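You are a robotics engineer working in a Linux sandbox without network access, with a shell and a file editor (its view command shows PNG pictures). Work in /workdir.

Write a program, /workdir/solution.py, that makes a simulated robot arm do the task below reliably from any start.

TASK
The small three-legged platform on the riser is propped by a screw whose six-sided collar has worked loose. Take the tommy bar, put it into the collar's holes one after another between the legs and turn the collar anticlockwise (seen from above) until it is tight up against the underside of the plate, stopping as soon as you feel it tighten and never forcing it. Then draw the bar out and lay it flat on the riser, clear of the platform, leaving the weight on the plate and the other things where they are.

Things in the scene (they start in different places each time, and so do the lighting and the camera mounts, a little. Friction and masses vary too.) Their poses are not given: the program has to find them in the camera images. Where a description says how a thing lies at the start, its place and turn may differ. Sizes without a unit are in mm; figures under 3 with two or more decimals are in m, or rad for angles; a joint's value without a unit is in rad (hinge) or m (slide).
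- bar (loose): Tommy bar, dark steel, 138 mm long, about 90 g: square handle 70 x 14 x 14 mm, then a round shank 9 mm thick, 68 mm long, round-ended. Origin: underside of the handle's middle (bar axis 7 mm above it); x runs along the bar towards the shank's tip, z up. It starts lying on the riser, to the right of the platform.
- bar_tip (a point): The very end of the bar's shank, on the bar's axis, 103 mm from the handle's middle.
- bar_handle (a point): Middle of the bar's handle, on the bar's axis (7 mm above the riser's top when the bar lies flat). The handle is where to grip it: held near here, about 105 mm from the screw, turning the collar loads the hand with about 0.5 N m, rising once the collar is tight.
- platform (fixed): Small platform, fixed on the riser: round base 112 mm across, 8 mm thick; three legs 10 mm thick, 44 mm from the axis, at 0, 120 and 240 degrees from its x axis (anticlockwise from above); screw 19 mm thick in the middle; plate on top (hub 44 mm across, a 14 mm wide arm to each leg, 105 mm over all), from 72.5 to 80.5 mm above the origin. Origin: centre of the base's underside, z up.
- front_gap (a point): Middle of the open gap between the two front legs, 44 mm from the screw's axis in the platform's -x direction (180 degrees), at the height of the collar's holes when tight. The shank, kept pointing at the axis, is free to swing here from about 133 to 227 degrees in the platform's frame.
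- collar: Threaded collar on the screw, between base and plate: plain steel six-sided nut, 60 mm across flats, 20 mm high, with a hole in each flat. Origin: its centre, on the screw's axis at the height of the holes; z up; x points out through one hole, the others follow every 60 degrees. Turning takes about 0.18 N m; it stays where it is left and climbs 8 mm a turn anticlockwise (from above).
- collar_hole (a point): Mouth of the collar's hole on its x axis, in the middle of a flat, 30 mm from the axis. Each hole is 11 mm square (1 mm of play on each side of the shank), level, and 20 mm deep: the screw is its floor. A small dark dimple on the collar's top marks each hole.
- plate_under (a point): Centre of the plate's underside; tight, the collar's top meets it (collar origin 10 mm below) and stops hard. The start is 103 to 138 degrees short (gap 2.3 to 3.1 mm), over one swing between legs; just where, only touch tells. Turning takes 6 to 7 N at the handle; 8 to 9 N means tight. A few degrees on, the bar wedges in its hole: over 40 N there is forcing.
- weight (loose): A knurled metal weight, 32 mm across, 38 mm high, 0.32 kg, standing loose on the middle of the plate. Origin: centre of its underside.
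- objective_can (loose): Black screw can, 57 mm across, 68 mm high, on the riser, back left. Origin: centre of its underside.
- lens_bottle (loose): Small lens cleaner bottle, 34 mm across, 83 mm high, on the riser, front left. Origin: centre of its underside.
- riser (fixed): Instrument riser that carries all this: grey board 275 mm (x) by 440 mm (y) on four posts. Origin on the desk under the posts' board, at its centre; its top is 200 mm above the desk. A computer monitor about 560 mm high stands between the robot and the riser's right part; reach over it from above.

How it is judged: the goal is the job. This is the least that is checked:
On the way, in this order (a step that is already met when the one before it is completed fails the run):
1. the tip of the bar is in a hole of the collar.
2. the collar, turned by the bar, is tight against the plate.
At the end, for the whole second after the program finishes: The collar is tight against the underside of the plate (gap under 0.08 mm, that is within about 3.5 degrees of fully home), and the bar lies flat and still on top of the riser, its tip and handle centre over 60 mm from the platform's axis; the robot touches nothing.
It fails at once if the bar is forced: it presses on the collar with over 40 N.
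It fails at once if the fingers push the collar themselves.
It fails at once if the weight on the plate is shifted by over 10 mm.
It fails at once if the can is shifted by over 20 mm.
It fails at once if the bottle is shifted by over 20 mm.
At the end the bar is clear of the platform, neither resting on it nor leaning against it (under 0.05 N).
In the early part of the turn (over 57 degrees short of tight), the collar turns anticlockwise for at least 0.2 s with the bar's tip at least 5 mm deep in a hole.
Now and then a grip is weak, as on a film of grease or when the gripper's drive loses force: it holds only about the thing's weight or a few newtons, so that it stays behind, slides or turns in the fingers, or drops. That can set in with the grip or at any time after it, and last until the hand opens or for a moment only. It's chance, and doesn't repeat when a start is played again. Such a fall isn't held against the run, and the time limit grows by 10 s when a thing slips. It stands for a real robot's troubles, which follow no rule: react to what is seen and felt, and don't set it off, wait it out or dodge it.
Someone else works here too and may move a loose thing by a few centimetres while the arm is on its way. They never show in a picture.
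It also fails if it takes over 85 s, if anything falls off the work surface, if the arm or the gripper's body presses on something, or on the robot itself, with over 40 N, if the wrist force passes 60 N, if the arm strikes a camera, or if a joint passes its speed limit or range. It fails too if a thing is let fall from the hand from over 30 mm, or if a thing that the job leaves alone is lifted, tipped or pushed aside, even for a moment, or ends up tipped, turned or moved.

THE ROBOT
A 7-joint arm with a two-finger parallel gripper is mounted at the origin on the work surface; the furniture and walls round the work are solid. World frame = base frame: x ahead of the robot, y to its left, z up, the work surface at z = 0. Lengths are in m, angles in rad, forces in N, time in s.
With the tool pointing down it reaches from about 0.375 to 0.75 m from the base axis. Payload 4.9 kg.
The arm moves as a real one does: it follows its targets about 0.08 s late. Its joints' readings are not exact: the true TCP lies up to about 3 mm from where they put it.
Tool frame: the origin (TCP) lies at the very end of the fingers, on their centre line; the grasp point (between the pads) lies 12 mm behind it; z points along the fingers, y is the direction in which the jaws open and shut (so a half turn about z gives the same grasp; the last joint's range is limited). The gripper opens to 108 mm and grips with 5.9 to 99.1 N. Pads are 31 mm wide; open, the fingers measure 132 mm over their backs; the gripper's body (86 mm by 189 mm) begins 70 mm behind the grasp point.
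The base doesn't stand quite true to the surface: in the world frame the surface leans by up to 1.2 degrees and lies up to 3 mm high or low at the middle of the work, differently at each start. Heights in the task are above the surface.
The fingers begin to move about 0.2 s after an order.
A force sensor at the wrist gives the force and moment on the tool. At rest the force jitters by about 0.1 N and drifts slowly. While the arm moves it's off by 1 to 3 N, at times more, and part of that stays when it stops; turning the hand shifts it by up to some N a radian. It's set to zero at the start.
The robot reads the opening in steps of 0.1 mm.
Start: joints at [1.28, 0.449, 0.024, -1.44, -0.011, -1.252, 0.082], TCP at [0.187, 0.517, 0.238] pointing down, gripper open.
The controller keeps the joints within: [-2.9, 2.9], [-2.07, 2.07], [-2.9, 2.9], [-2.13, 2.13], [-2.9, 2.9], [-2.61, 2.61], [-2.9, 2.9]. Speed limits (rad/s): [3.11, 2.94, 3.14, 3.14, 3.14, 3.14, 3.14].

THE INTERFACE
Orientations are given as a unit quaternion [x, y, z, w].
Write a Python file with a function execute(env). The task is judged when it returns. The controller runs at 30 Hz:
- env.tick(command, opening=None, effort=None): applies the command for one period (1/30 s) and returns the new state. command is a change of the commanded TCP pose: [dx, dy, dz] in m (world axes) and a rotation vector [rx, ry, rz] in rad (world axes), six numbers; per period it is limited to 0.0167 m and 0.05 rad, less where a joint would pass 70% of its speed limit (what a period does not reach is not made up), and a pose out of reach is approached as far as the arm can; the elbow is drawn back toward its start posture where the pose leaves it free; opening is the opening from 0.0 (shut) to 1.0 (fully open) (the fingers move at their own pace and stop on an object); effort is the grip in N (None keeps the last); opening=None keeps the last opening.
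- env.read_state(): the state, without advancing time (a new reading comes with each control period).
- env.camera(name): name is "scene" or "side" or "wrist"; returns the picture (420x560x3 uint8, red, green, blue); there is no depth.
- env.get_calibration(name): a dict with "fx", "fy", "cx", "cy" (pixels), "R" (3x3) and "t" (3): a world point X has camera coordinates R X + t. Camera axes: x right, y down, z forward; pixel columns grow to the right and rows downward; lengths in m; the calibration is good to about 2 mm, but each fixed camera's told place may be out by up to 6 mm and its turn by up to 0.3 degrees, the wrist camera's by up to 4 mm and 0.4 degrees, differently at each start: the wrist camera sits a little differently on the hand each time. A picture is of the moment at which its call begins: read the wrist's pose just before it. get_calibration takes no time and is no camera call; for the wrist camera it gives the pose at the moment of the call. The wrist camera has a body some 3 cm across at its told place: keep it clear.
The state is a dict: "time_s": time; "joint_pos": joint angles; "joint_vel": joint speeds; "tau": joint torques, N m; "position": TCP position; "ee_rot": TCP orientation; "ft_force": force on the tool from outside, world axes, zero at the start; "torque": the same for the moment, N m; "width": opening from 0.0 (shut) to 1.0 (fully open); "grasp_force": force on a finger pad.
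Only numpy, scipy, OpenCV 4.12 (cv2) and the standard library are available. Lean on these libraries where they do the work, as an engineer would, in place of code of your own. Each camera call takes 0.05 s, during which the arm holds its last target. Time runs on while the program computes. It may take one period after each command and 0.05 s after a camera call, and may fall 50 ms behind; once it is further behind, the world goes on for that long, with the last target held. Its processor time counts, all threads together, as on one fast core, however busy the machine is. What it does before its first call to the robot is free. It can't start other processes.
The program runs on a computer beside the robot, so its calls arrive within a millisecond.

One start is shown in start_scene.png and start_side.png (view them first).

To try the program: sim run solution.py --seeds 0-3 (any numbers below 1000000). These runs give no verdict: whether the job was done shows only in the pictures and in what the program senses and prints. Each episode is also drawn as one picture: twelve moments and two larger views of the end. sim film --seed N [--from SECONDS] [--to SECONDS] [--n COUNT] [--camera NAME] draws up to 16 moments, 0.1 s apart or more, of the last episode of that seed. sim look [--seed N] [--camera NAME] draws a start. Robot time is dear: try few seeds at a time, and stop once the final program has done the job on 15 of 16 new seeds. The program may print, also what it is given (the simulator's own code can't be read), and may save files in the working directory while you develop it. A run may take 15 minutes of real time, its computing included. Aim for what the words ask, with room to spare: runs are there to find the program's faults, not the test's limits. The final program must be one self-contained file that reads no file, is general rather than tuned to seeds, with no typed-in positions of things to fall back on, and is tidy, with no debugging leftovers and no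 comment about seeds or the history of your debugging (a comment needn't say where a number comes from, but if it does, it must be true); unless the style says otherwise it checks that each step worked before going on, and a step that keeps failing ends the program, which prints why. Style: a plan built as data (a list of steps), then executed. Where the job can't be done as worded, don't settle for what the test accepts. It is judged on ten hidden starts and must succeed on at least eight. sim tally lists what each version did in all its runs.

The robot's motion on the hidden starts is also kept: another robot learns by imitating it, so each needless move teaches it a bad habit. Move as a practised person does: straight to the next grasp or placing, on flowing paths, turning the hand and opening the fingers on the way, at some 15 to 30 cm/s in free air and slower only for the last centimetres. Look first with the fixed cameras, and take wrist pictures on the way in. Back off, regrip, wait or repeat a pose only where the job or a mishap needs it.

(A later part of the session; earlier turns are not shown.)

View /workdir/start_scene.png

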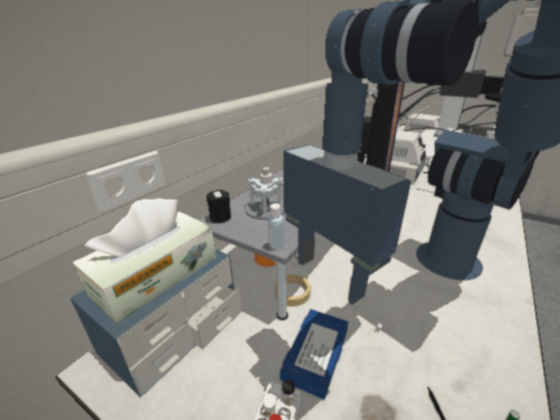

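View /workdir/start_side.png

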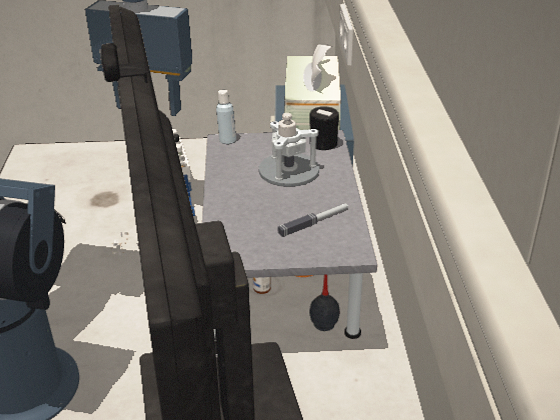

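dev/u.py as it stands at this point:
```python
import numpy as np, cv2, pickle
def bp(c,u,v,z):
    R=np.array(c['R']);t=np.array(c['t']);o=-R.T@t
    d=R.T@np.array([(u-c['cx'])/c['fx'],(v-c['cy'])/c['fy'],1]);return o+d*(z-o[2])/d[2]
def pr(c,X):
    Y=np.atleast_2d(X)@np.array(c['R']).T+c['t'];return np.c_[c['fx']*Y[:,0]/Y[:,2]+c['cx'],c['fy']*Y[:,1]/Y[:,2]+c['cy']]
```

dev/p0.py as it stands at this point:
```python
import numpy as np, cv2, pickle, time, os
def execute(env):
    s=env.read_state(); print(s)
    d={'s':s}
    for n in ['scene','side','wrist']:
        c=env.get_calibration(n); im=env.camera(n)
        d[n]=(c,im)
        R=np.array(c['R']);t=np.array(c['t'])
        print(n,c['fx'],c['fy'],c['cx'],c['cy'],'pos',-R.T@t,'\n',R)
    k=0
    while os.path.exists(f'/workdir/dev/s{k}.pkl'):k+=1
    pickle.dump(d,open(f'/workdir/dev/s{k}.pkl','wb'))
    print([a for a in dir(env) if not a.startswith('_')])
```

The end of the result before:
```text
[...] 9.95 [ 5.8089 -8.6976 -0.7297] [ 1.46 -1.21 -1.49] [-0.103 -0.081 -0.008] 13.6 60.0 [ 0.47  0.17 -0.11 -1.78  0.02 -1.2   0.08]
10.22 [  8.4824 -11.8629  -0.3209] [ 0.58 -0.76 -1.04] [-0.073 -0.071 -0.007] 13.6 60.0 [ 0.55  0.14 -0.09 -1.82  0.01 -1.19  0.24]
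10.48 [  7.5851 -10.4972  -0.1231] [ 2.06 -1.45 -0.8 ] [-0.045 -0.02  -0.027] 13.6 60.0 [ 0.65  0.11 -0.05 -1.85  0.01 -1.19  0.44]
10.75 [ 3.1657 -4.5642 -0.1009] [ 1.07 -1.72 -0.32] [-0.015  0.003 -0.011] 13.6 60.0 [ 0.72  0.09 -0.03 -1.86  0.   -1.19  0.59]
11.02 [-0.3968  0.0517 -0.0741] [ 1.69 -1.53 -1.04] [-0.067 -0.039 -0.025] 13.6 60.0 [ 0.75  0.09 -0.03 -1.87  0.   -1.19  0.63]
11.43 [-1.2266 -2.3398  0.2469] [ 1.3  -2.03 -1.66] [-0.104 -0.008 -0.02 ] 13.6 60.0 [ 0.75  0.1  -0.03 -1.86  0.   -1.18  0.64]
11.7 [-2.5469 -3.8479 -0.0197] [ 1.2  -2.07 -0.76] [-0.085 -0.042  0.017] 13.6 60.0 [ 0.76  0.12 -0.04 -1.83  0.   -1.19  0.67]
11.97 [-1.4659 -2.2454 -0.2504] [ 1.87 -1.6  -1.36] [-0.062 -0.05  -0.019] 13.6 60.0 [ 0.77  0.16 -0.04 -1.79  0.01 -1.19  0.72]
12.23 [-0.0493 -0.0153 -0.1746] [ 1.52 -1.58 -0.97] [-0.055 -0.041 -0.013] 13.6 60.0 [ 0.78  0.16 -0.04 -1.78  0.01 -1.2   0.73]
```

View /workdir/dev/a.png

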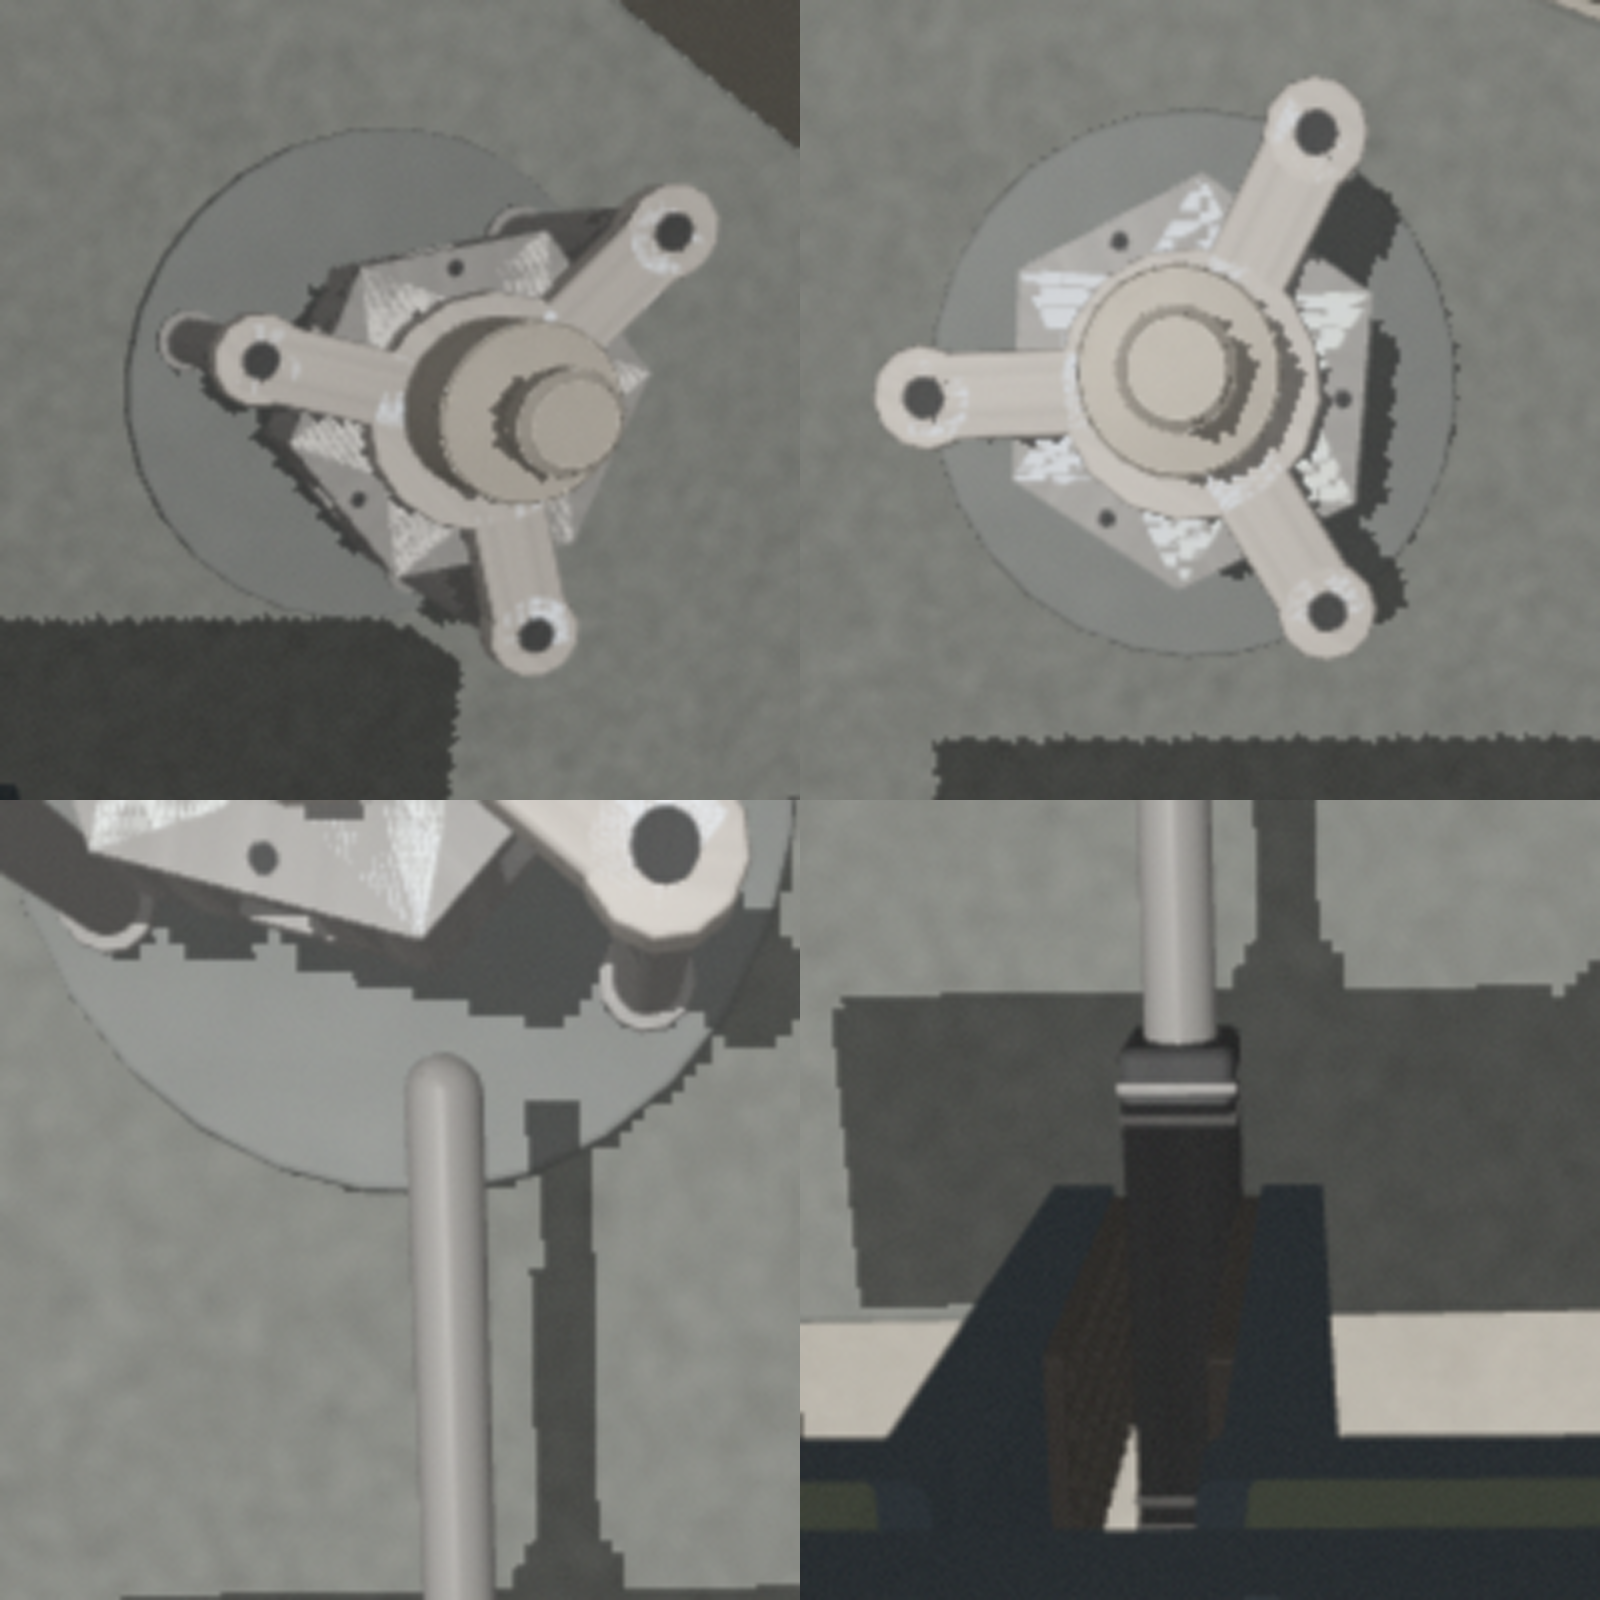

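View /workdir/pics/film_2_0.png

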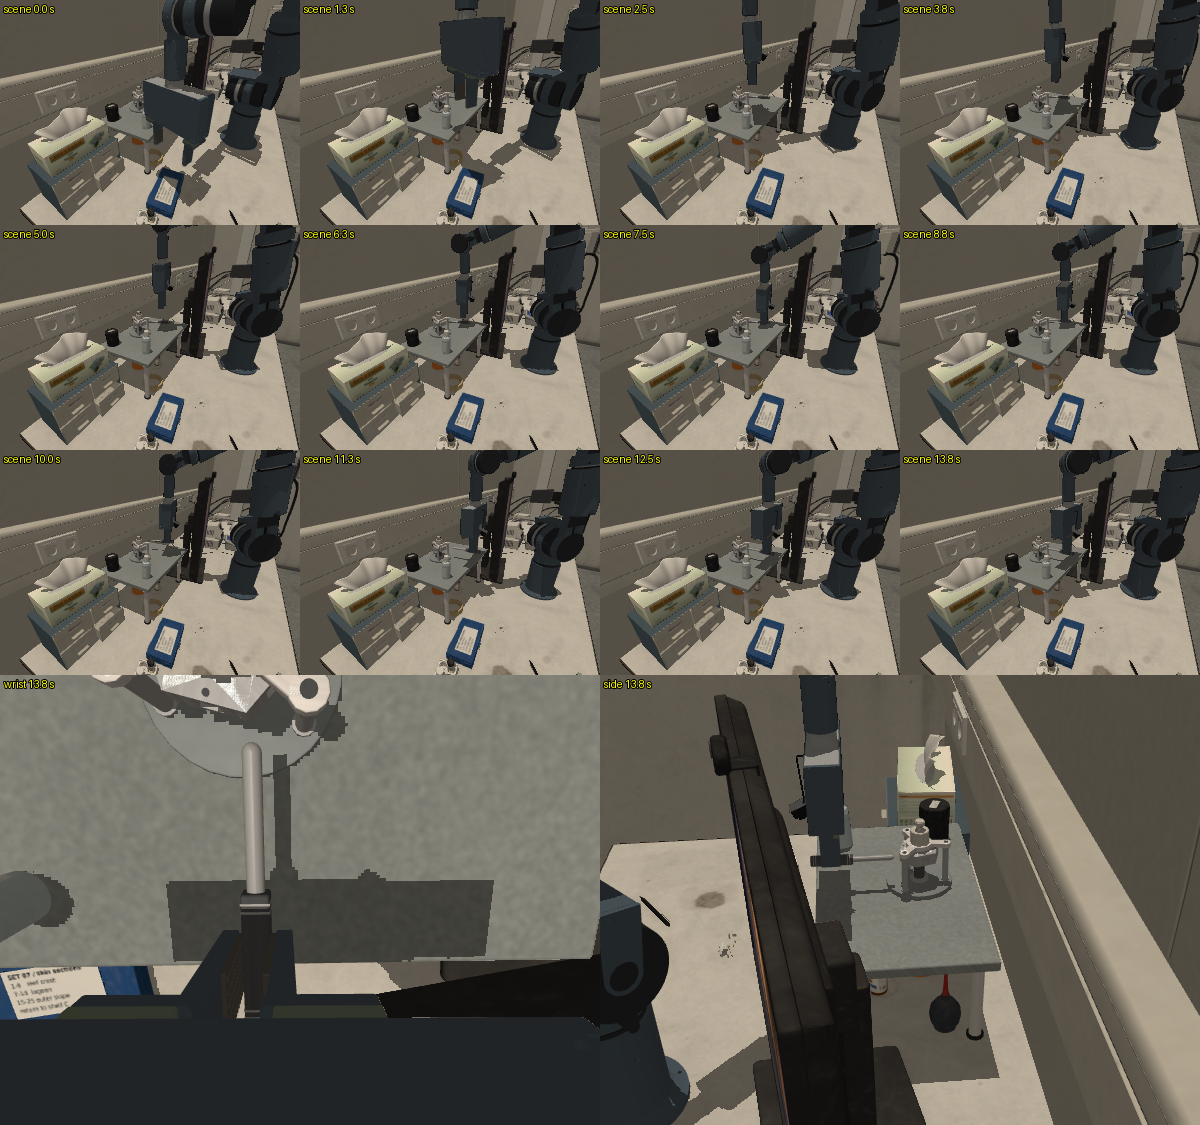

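```bash
cd /workdir; sed -i '/print(/d' dev/p0.py; sed -i 's/s=env.read_state(); print(s)/s=env.read_state()/' dev/p0.py; cat > dev/p0.py <<'E'
import numpy as np, pickle, os
def execute(env):
    d={'s':env.read_state()}
    for n in ['scene','side','wrist']:
        d[n]=(env.get_calibration(n),env.camera(n))
    k=int(abs(d['side'][0]['t'][0])*1e7)
    pickle.dump(d,open(f'/workdir/dev/st_{k}.pkl','wb'));print(k)
E
sim run dev/p0.py --seeds 0-23 > dev/p0.log; grep -E '^    [0-9]+' dev/p0.log | awk '{print "mv dev/st_"$1".pkl dev/s"NR-1".pkl"}' | sh; python3 -c "
import sys;sys.path.insert(0,'dev')
from u import *
from scipy.spatial.transform import Rotation as Ro
np.set_printoptions(precision=4,suppress=True,linewidth=200)
T=[];F=[]
for k in range(24):
    d=pickle.load(open(f'dev/s{k}.pkl','rb'));c,im=d['side']
    xs=np.arange(.27,.61,.00125);ys=np.arange(.62,0,-.00125);X,Y=np.meshgrid(xs,ys)
    uv=pr(c,np.c_[X.ravel(),Y.ravel(),np.full(X.size,.2)]).astype('f4').reshape(*X.shape,2)
    T.append(cv2.remap(im,uv,None,cv2.INTER_CUBIC)[:,:,::-1]);F.append(d['wrist'][1][200:360,:,::-1])
    s=d['s'];R=Ro.from_quat(s['ee_rot']).as_matrix()
    c=d['wrist'][0];Rc=np.array(c['R']);o=-Rc.T@c['t'];print(k,s['position'],R.T@(o-s['position']),Ro.from_matrix(R.T@Rc.T).as_euler('xyz',degrees=True),c['fx'],c['cx'],c['cy'])
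cv2.imwrite('dev/a.png',np.vstack([np.hstack(T[i:i+8]) for i in (0,8,16)]))
cv2.imwrite('dev/b.png',np.vstack([np.hstack(F[i:i+3]) for i in range(0,24,3)]))
"
```

View /workdir/dev/a.png

View /workdir/dev/b.png

```text
0 [0.1869 0.5172 0.2384] [ 0.0772  0.0218 -0.1897] [-14.7627   0.0004  90.0052] 380.59832300238446 277.613058009145 216.59843223343339
1 [0.1869 0.5172 0.2384] [ 0.0772  0.0218 -0.1897] [-14.763    0.0003  90.006 ] 380.59832300238446 277.613058009145 216.59843223343339
2 [0.1869 0.5172 0.2381] [ 0.0772  0.0218 -0.1897] [-14.7643   0.0001  90.0067] 380.59832300238446 277.613058009145 216.59843223343339
3 [0.1869 0.5172 0.2381] [ 0.0772  0.0218 -0.1897] [-14.7636   0.0009  90.0053] 380.59832300238446 277.613058009145 216.59843223343339
4 [0.1868 0.5171 0.2383] [ 0.0772  0.0218 -0.1897] [-14.7644   0.0006  90.0067] 380.59832300238446 277.613058009145 216.59843223343339
5 [0.1869 0.5172 0.2381] [ 0.0772  0.0218 -0.1897] [-14.7628   0.0005  90.0069] 380.59832300238446 277.613058009145 216.59843223343339
6 [0.1869 0.5172 0.2381] [ 0.0772  0.0218 -0.1897] [-14.7646  -0.0002  90.0056] 380.59832300238446 277.613058009145 216.59843223343339
7 [0.1868 0.517  0.238 ] [ 0.0772  0.0218 -0.1897] [-14.7632   0.0004  90.0054] 380.59832300238446 277.613058009145 216.59843223343339
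8 [0.1869 0.5172 0.2381] [ 0.0772  0.0218 -0.1897] [-14.7649   0.0005  90.0045] 380.59832300238446 277.613058009145 216.59843223343339
9 [0.1869 0.5172 0.2381] [ 0.0772  0.0218 -0.1897] [-14.7655   0.0002  90.0072] 380.59832300238446 277.613058009145 216.59843223343339
10 [0.1869 0.5172 0.2384] [ 0.0772  0.0218 -0.1897] [-14.7626   0.0005  90.0061] 380.59832300238446 277.613058009145 216.59843223343339
11 [0.1868 0.517  0.238 ] [ 0.0772  0.0218 -0.1897] [-14.7642   0.0004  90.0058] 380.59832300238446 277.613058009145 216.59843223343339
12 [0.1868 0.517  0.238 ] [ 0.0772  0.0218 -0.1897] [-14.7644   0.0006  90.0049] 380.59832300238446 277.613058009145 216.59843223343339
13 [0.1869 0.5172 0.2381] [ 0.0772  0.0218 -0.1897] [-14.7639   0.0005  90.0062] 380.59832300238446 277.613058009145 216.59843223343339
14 [0.1869 0.5172 0.2384] [ 0.0772  0.0218 -0.1897] [-14.763    0.0012  90.0037] 380.59832300238446 277.613058009145 216.59843223343339
15 [0.1868 0.5171 0.238 ] [ 0.0772  0.0218 -0.1897] [-14.7652   0.0002  90.0049] 380.59832300238446 277.613058009145 216.59843223343339
16 [0.1868 0.517  0.238 ] [ 0.0772  0.0218 -0.1897] [-14.7641   0.0007  90.0059] 380.59832300238446 277.613058009145 216.59843223343339
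17 [0.1869 0.5172 0.2381] [ 0.0772  0.0218 -0.1897] [-14.7654   0.0004  90.0053] 380.59832300238446 277.613058009145 216.59843223343339
18 [0.1868 0.5171 0.2383] [ 0.0772  0.0218 -0.1897] [-14.7639  -0.0002  90.0058] 380.59832300238446 277.613058009145 216.59843223343339
19 [0.1869 0.5172 0.2381] [ 0.0772  0.0218 -0.1897] [-14.7638   0.0003  90.0049] 380.59832300238446 277.613058009145 216.59843223343339
20 [0.1869 0.5172 0.2384] [ 0.0772  0.0218 -0.1897] [-14.7627  -0.0001  90.0064] 380.59832300238446 277.613058009145 216.59843223343339
21 [0.1868 0.5171 0.2383] [ 0.0772  0.0218 -0.1897] [-14.7642   0.0008  90.0058] 380.59832300238446 277.613058009145 216.59843223343339
22 [0.1868 0.517  0.238 ] [ 0.0772  0.0218 -0.1897] [-14.7638   0.0001  90.0062] 380.59832300238446 277.613058009145 216.59843223343339
23 [0.1868 0.517  0.238 ] [ 0.0772  0.0218 -0.1897] [-14.7644   0.0004  90.0056] 380.59832300238446 277.613058009145 216.59843223343339
```

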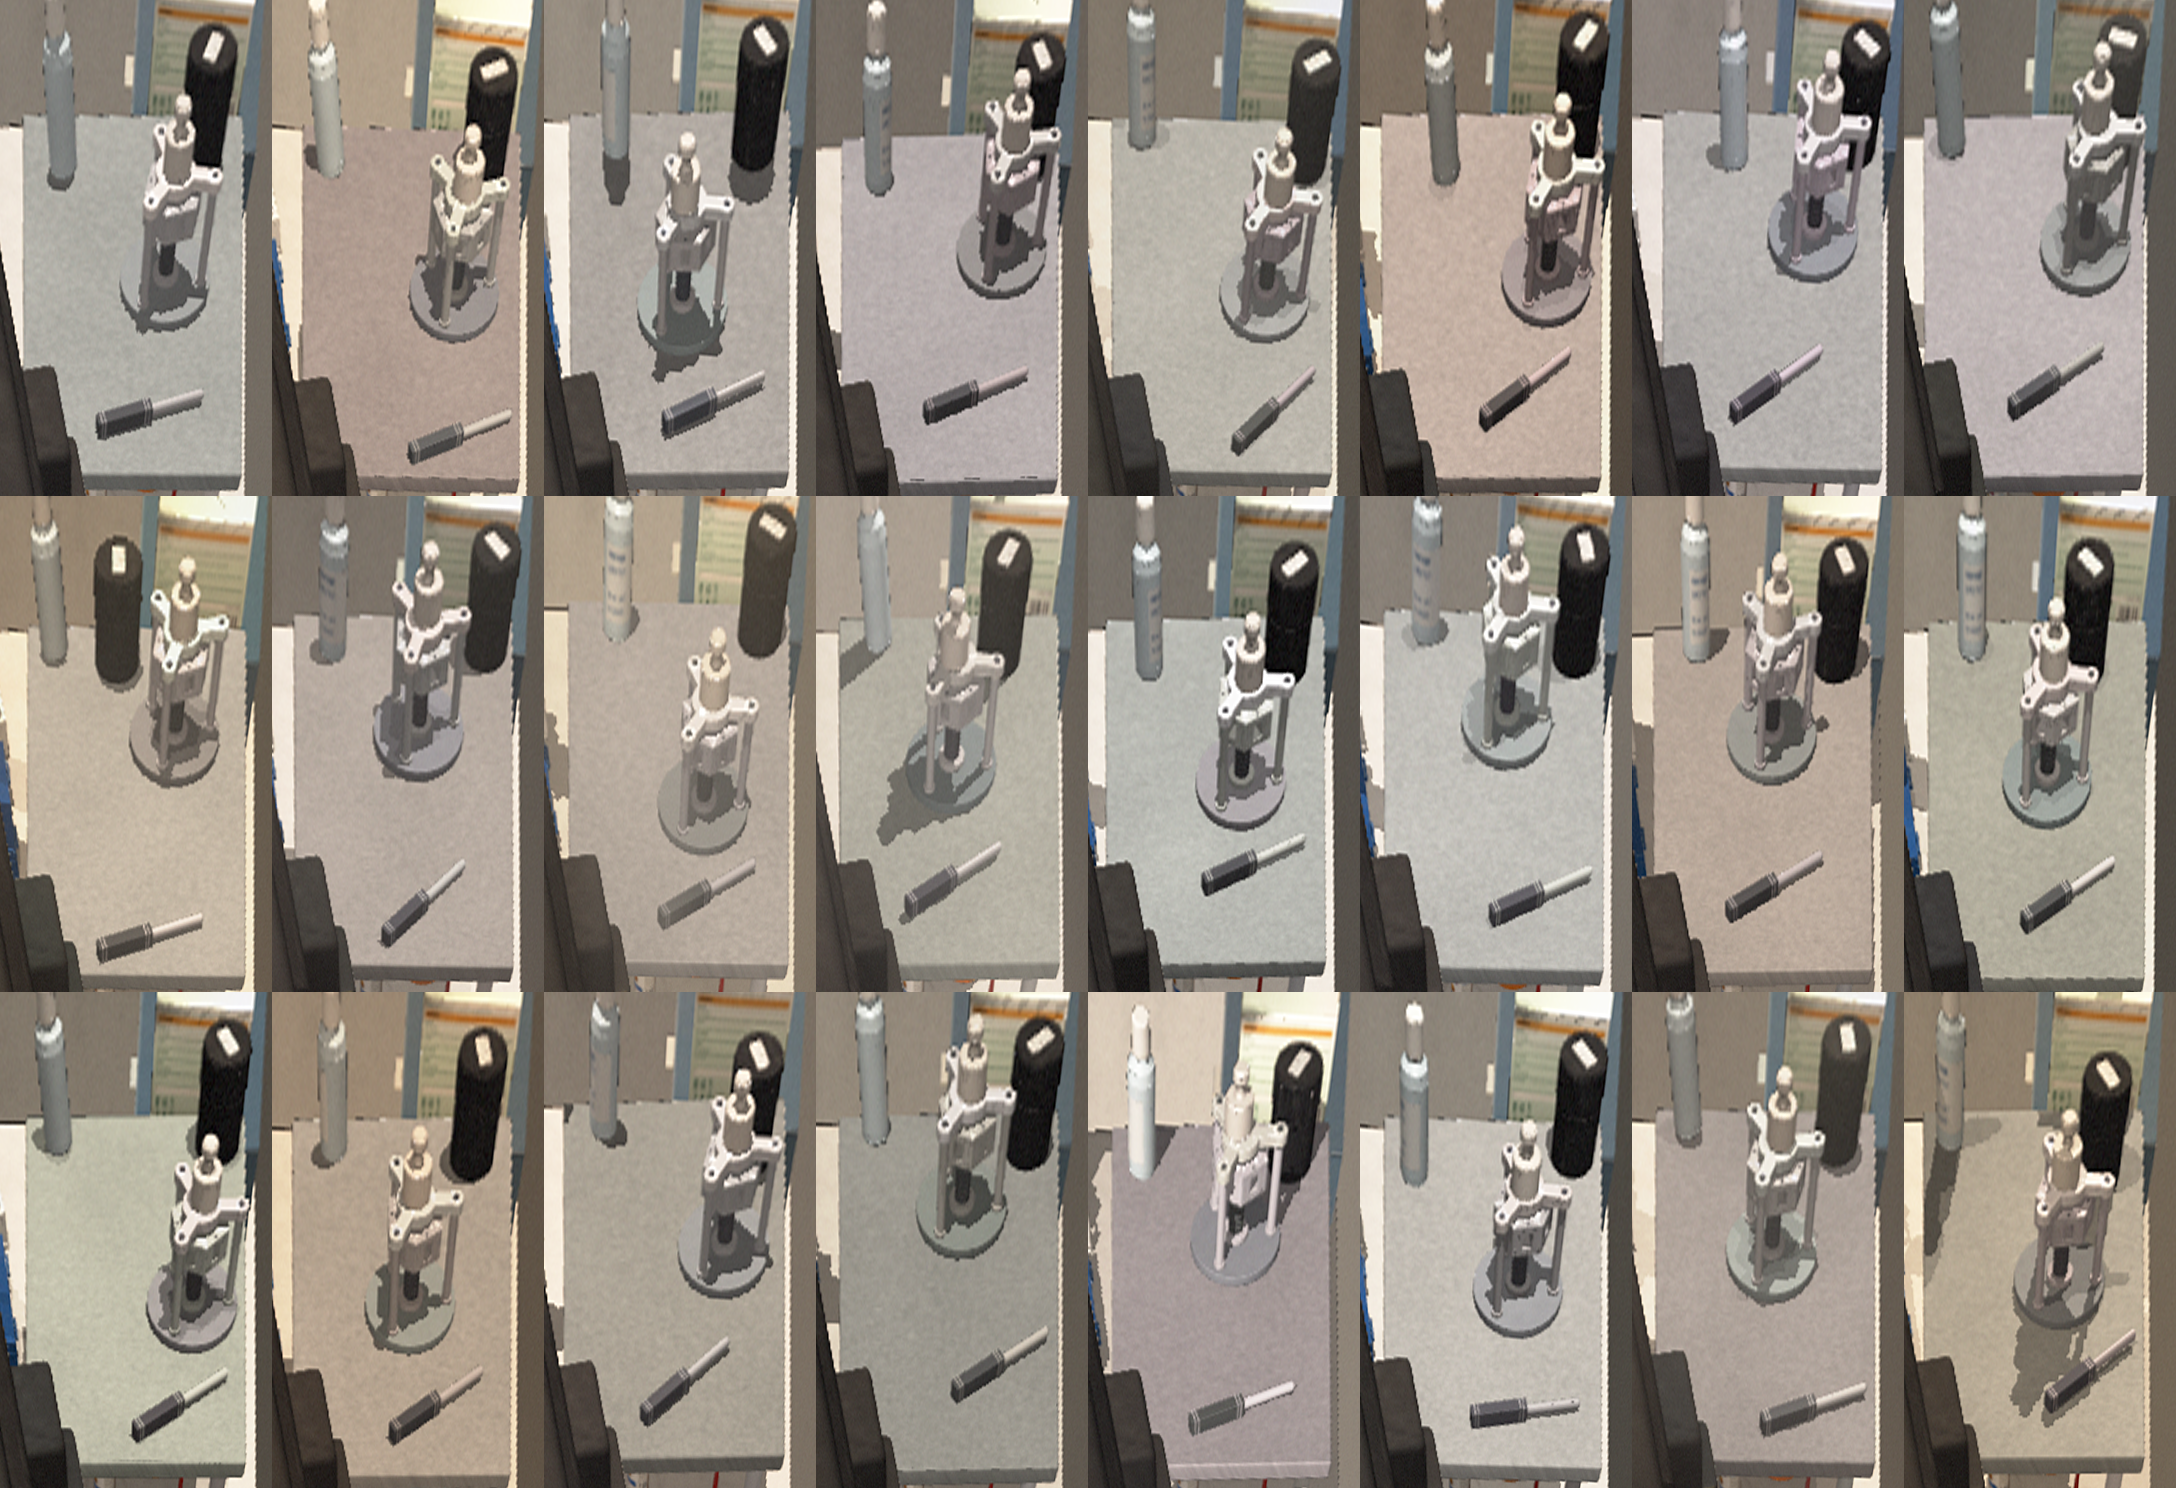

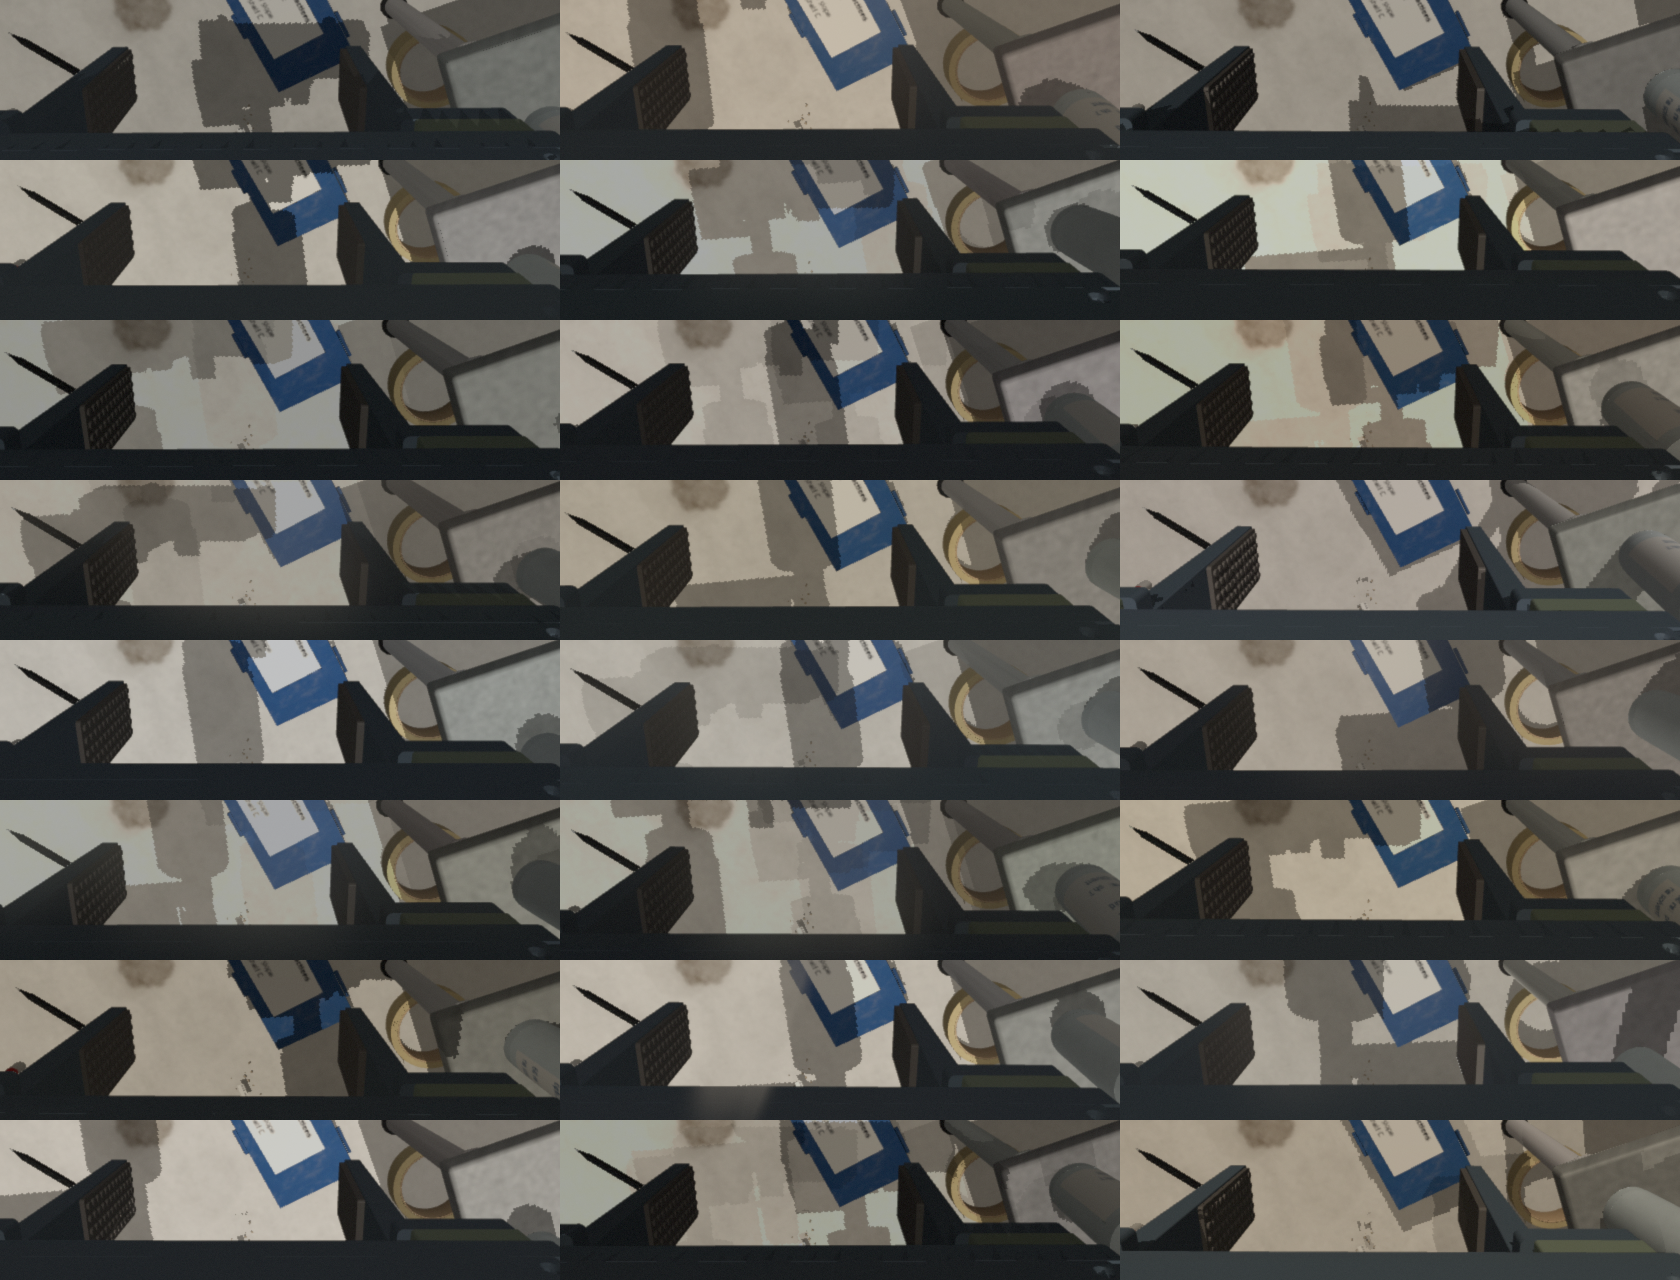

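```bash
cd /workdir; python3 -c "
import sys;sys.path.insert(0,'dev')
from u import *
log,pics=pickle.load(open('dev/e1.pkl','rb'))
w=[p[3][:,:,::-1] for p in pics if p[0]=='wrist']
sc=[p[3][:,:,::-1] for p in pics if p[0]=='scene']
g=lambda a:(255*(a/255.)**.6).astype('u1')
z=lambda a,x,y,s=4,W=200:cv2.resize(a[y:y+W,x:x+W],None,fx=s,fy=s,interpolation=cv2.INTER_CUBIC)
d=pickle.load(open('dev/s13.pkl','rb'));d2=pickle.load(open('dev/s11.pkl','rb'))
cv2.imwrite('dev/a.png',np.vstack([np.hstack([z(w[1],120,130,8,100),z(d['side'][1][:,:,::-1],180,60,8,100),z(sc[2],190,140,8,100)]),np.hstack([g(z(w[5],140,160)),g(z(d2['wrist'][1][:,:,::-1],0,180)),g(z(d2['wrist'][1][:,:,::-1],300,180))])]))
"
```

View /workdir/dev/a.png

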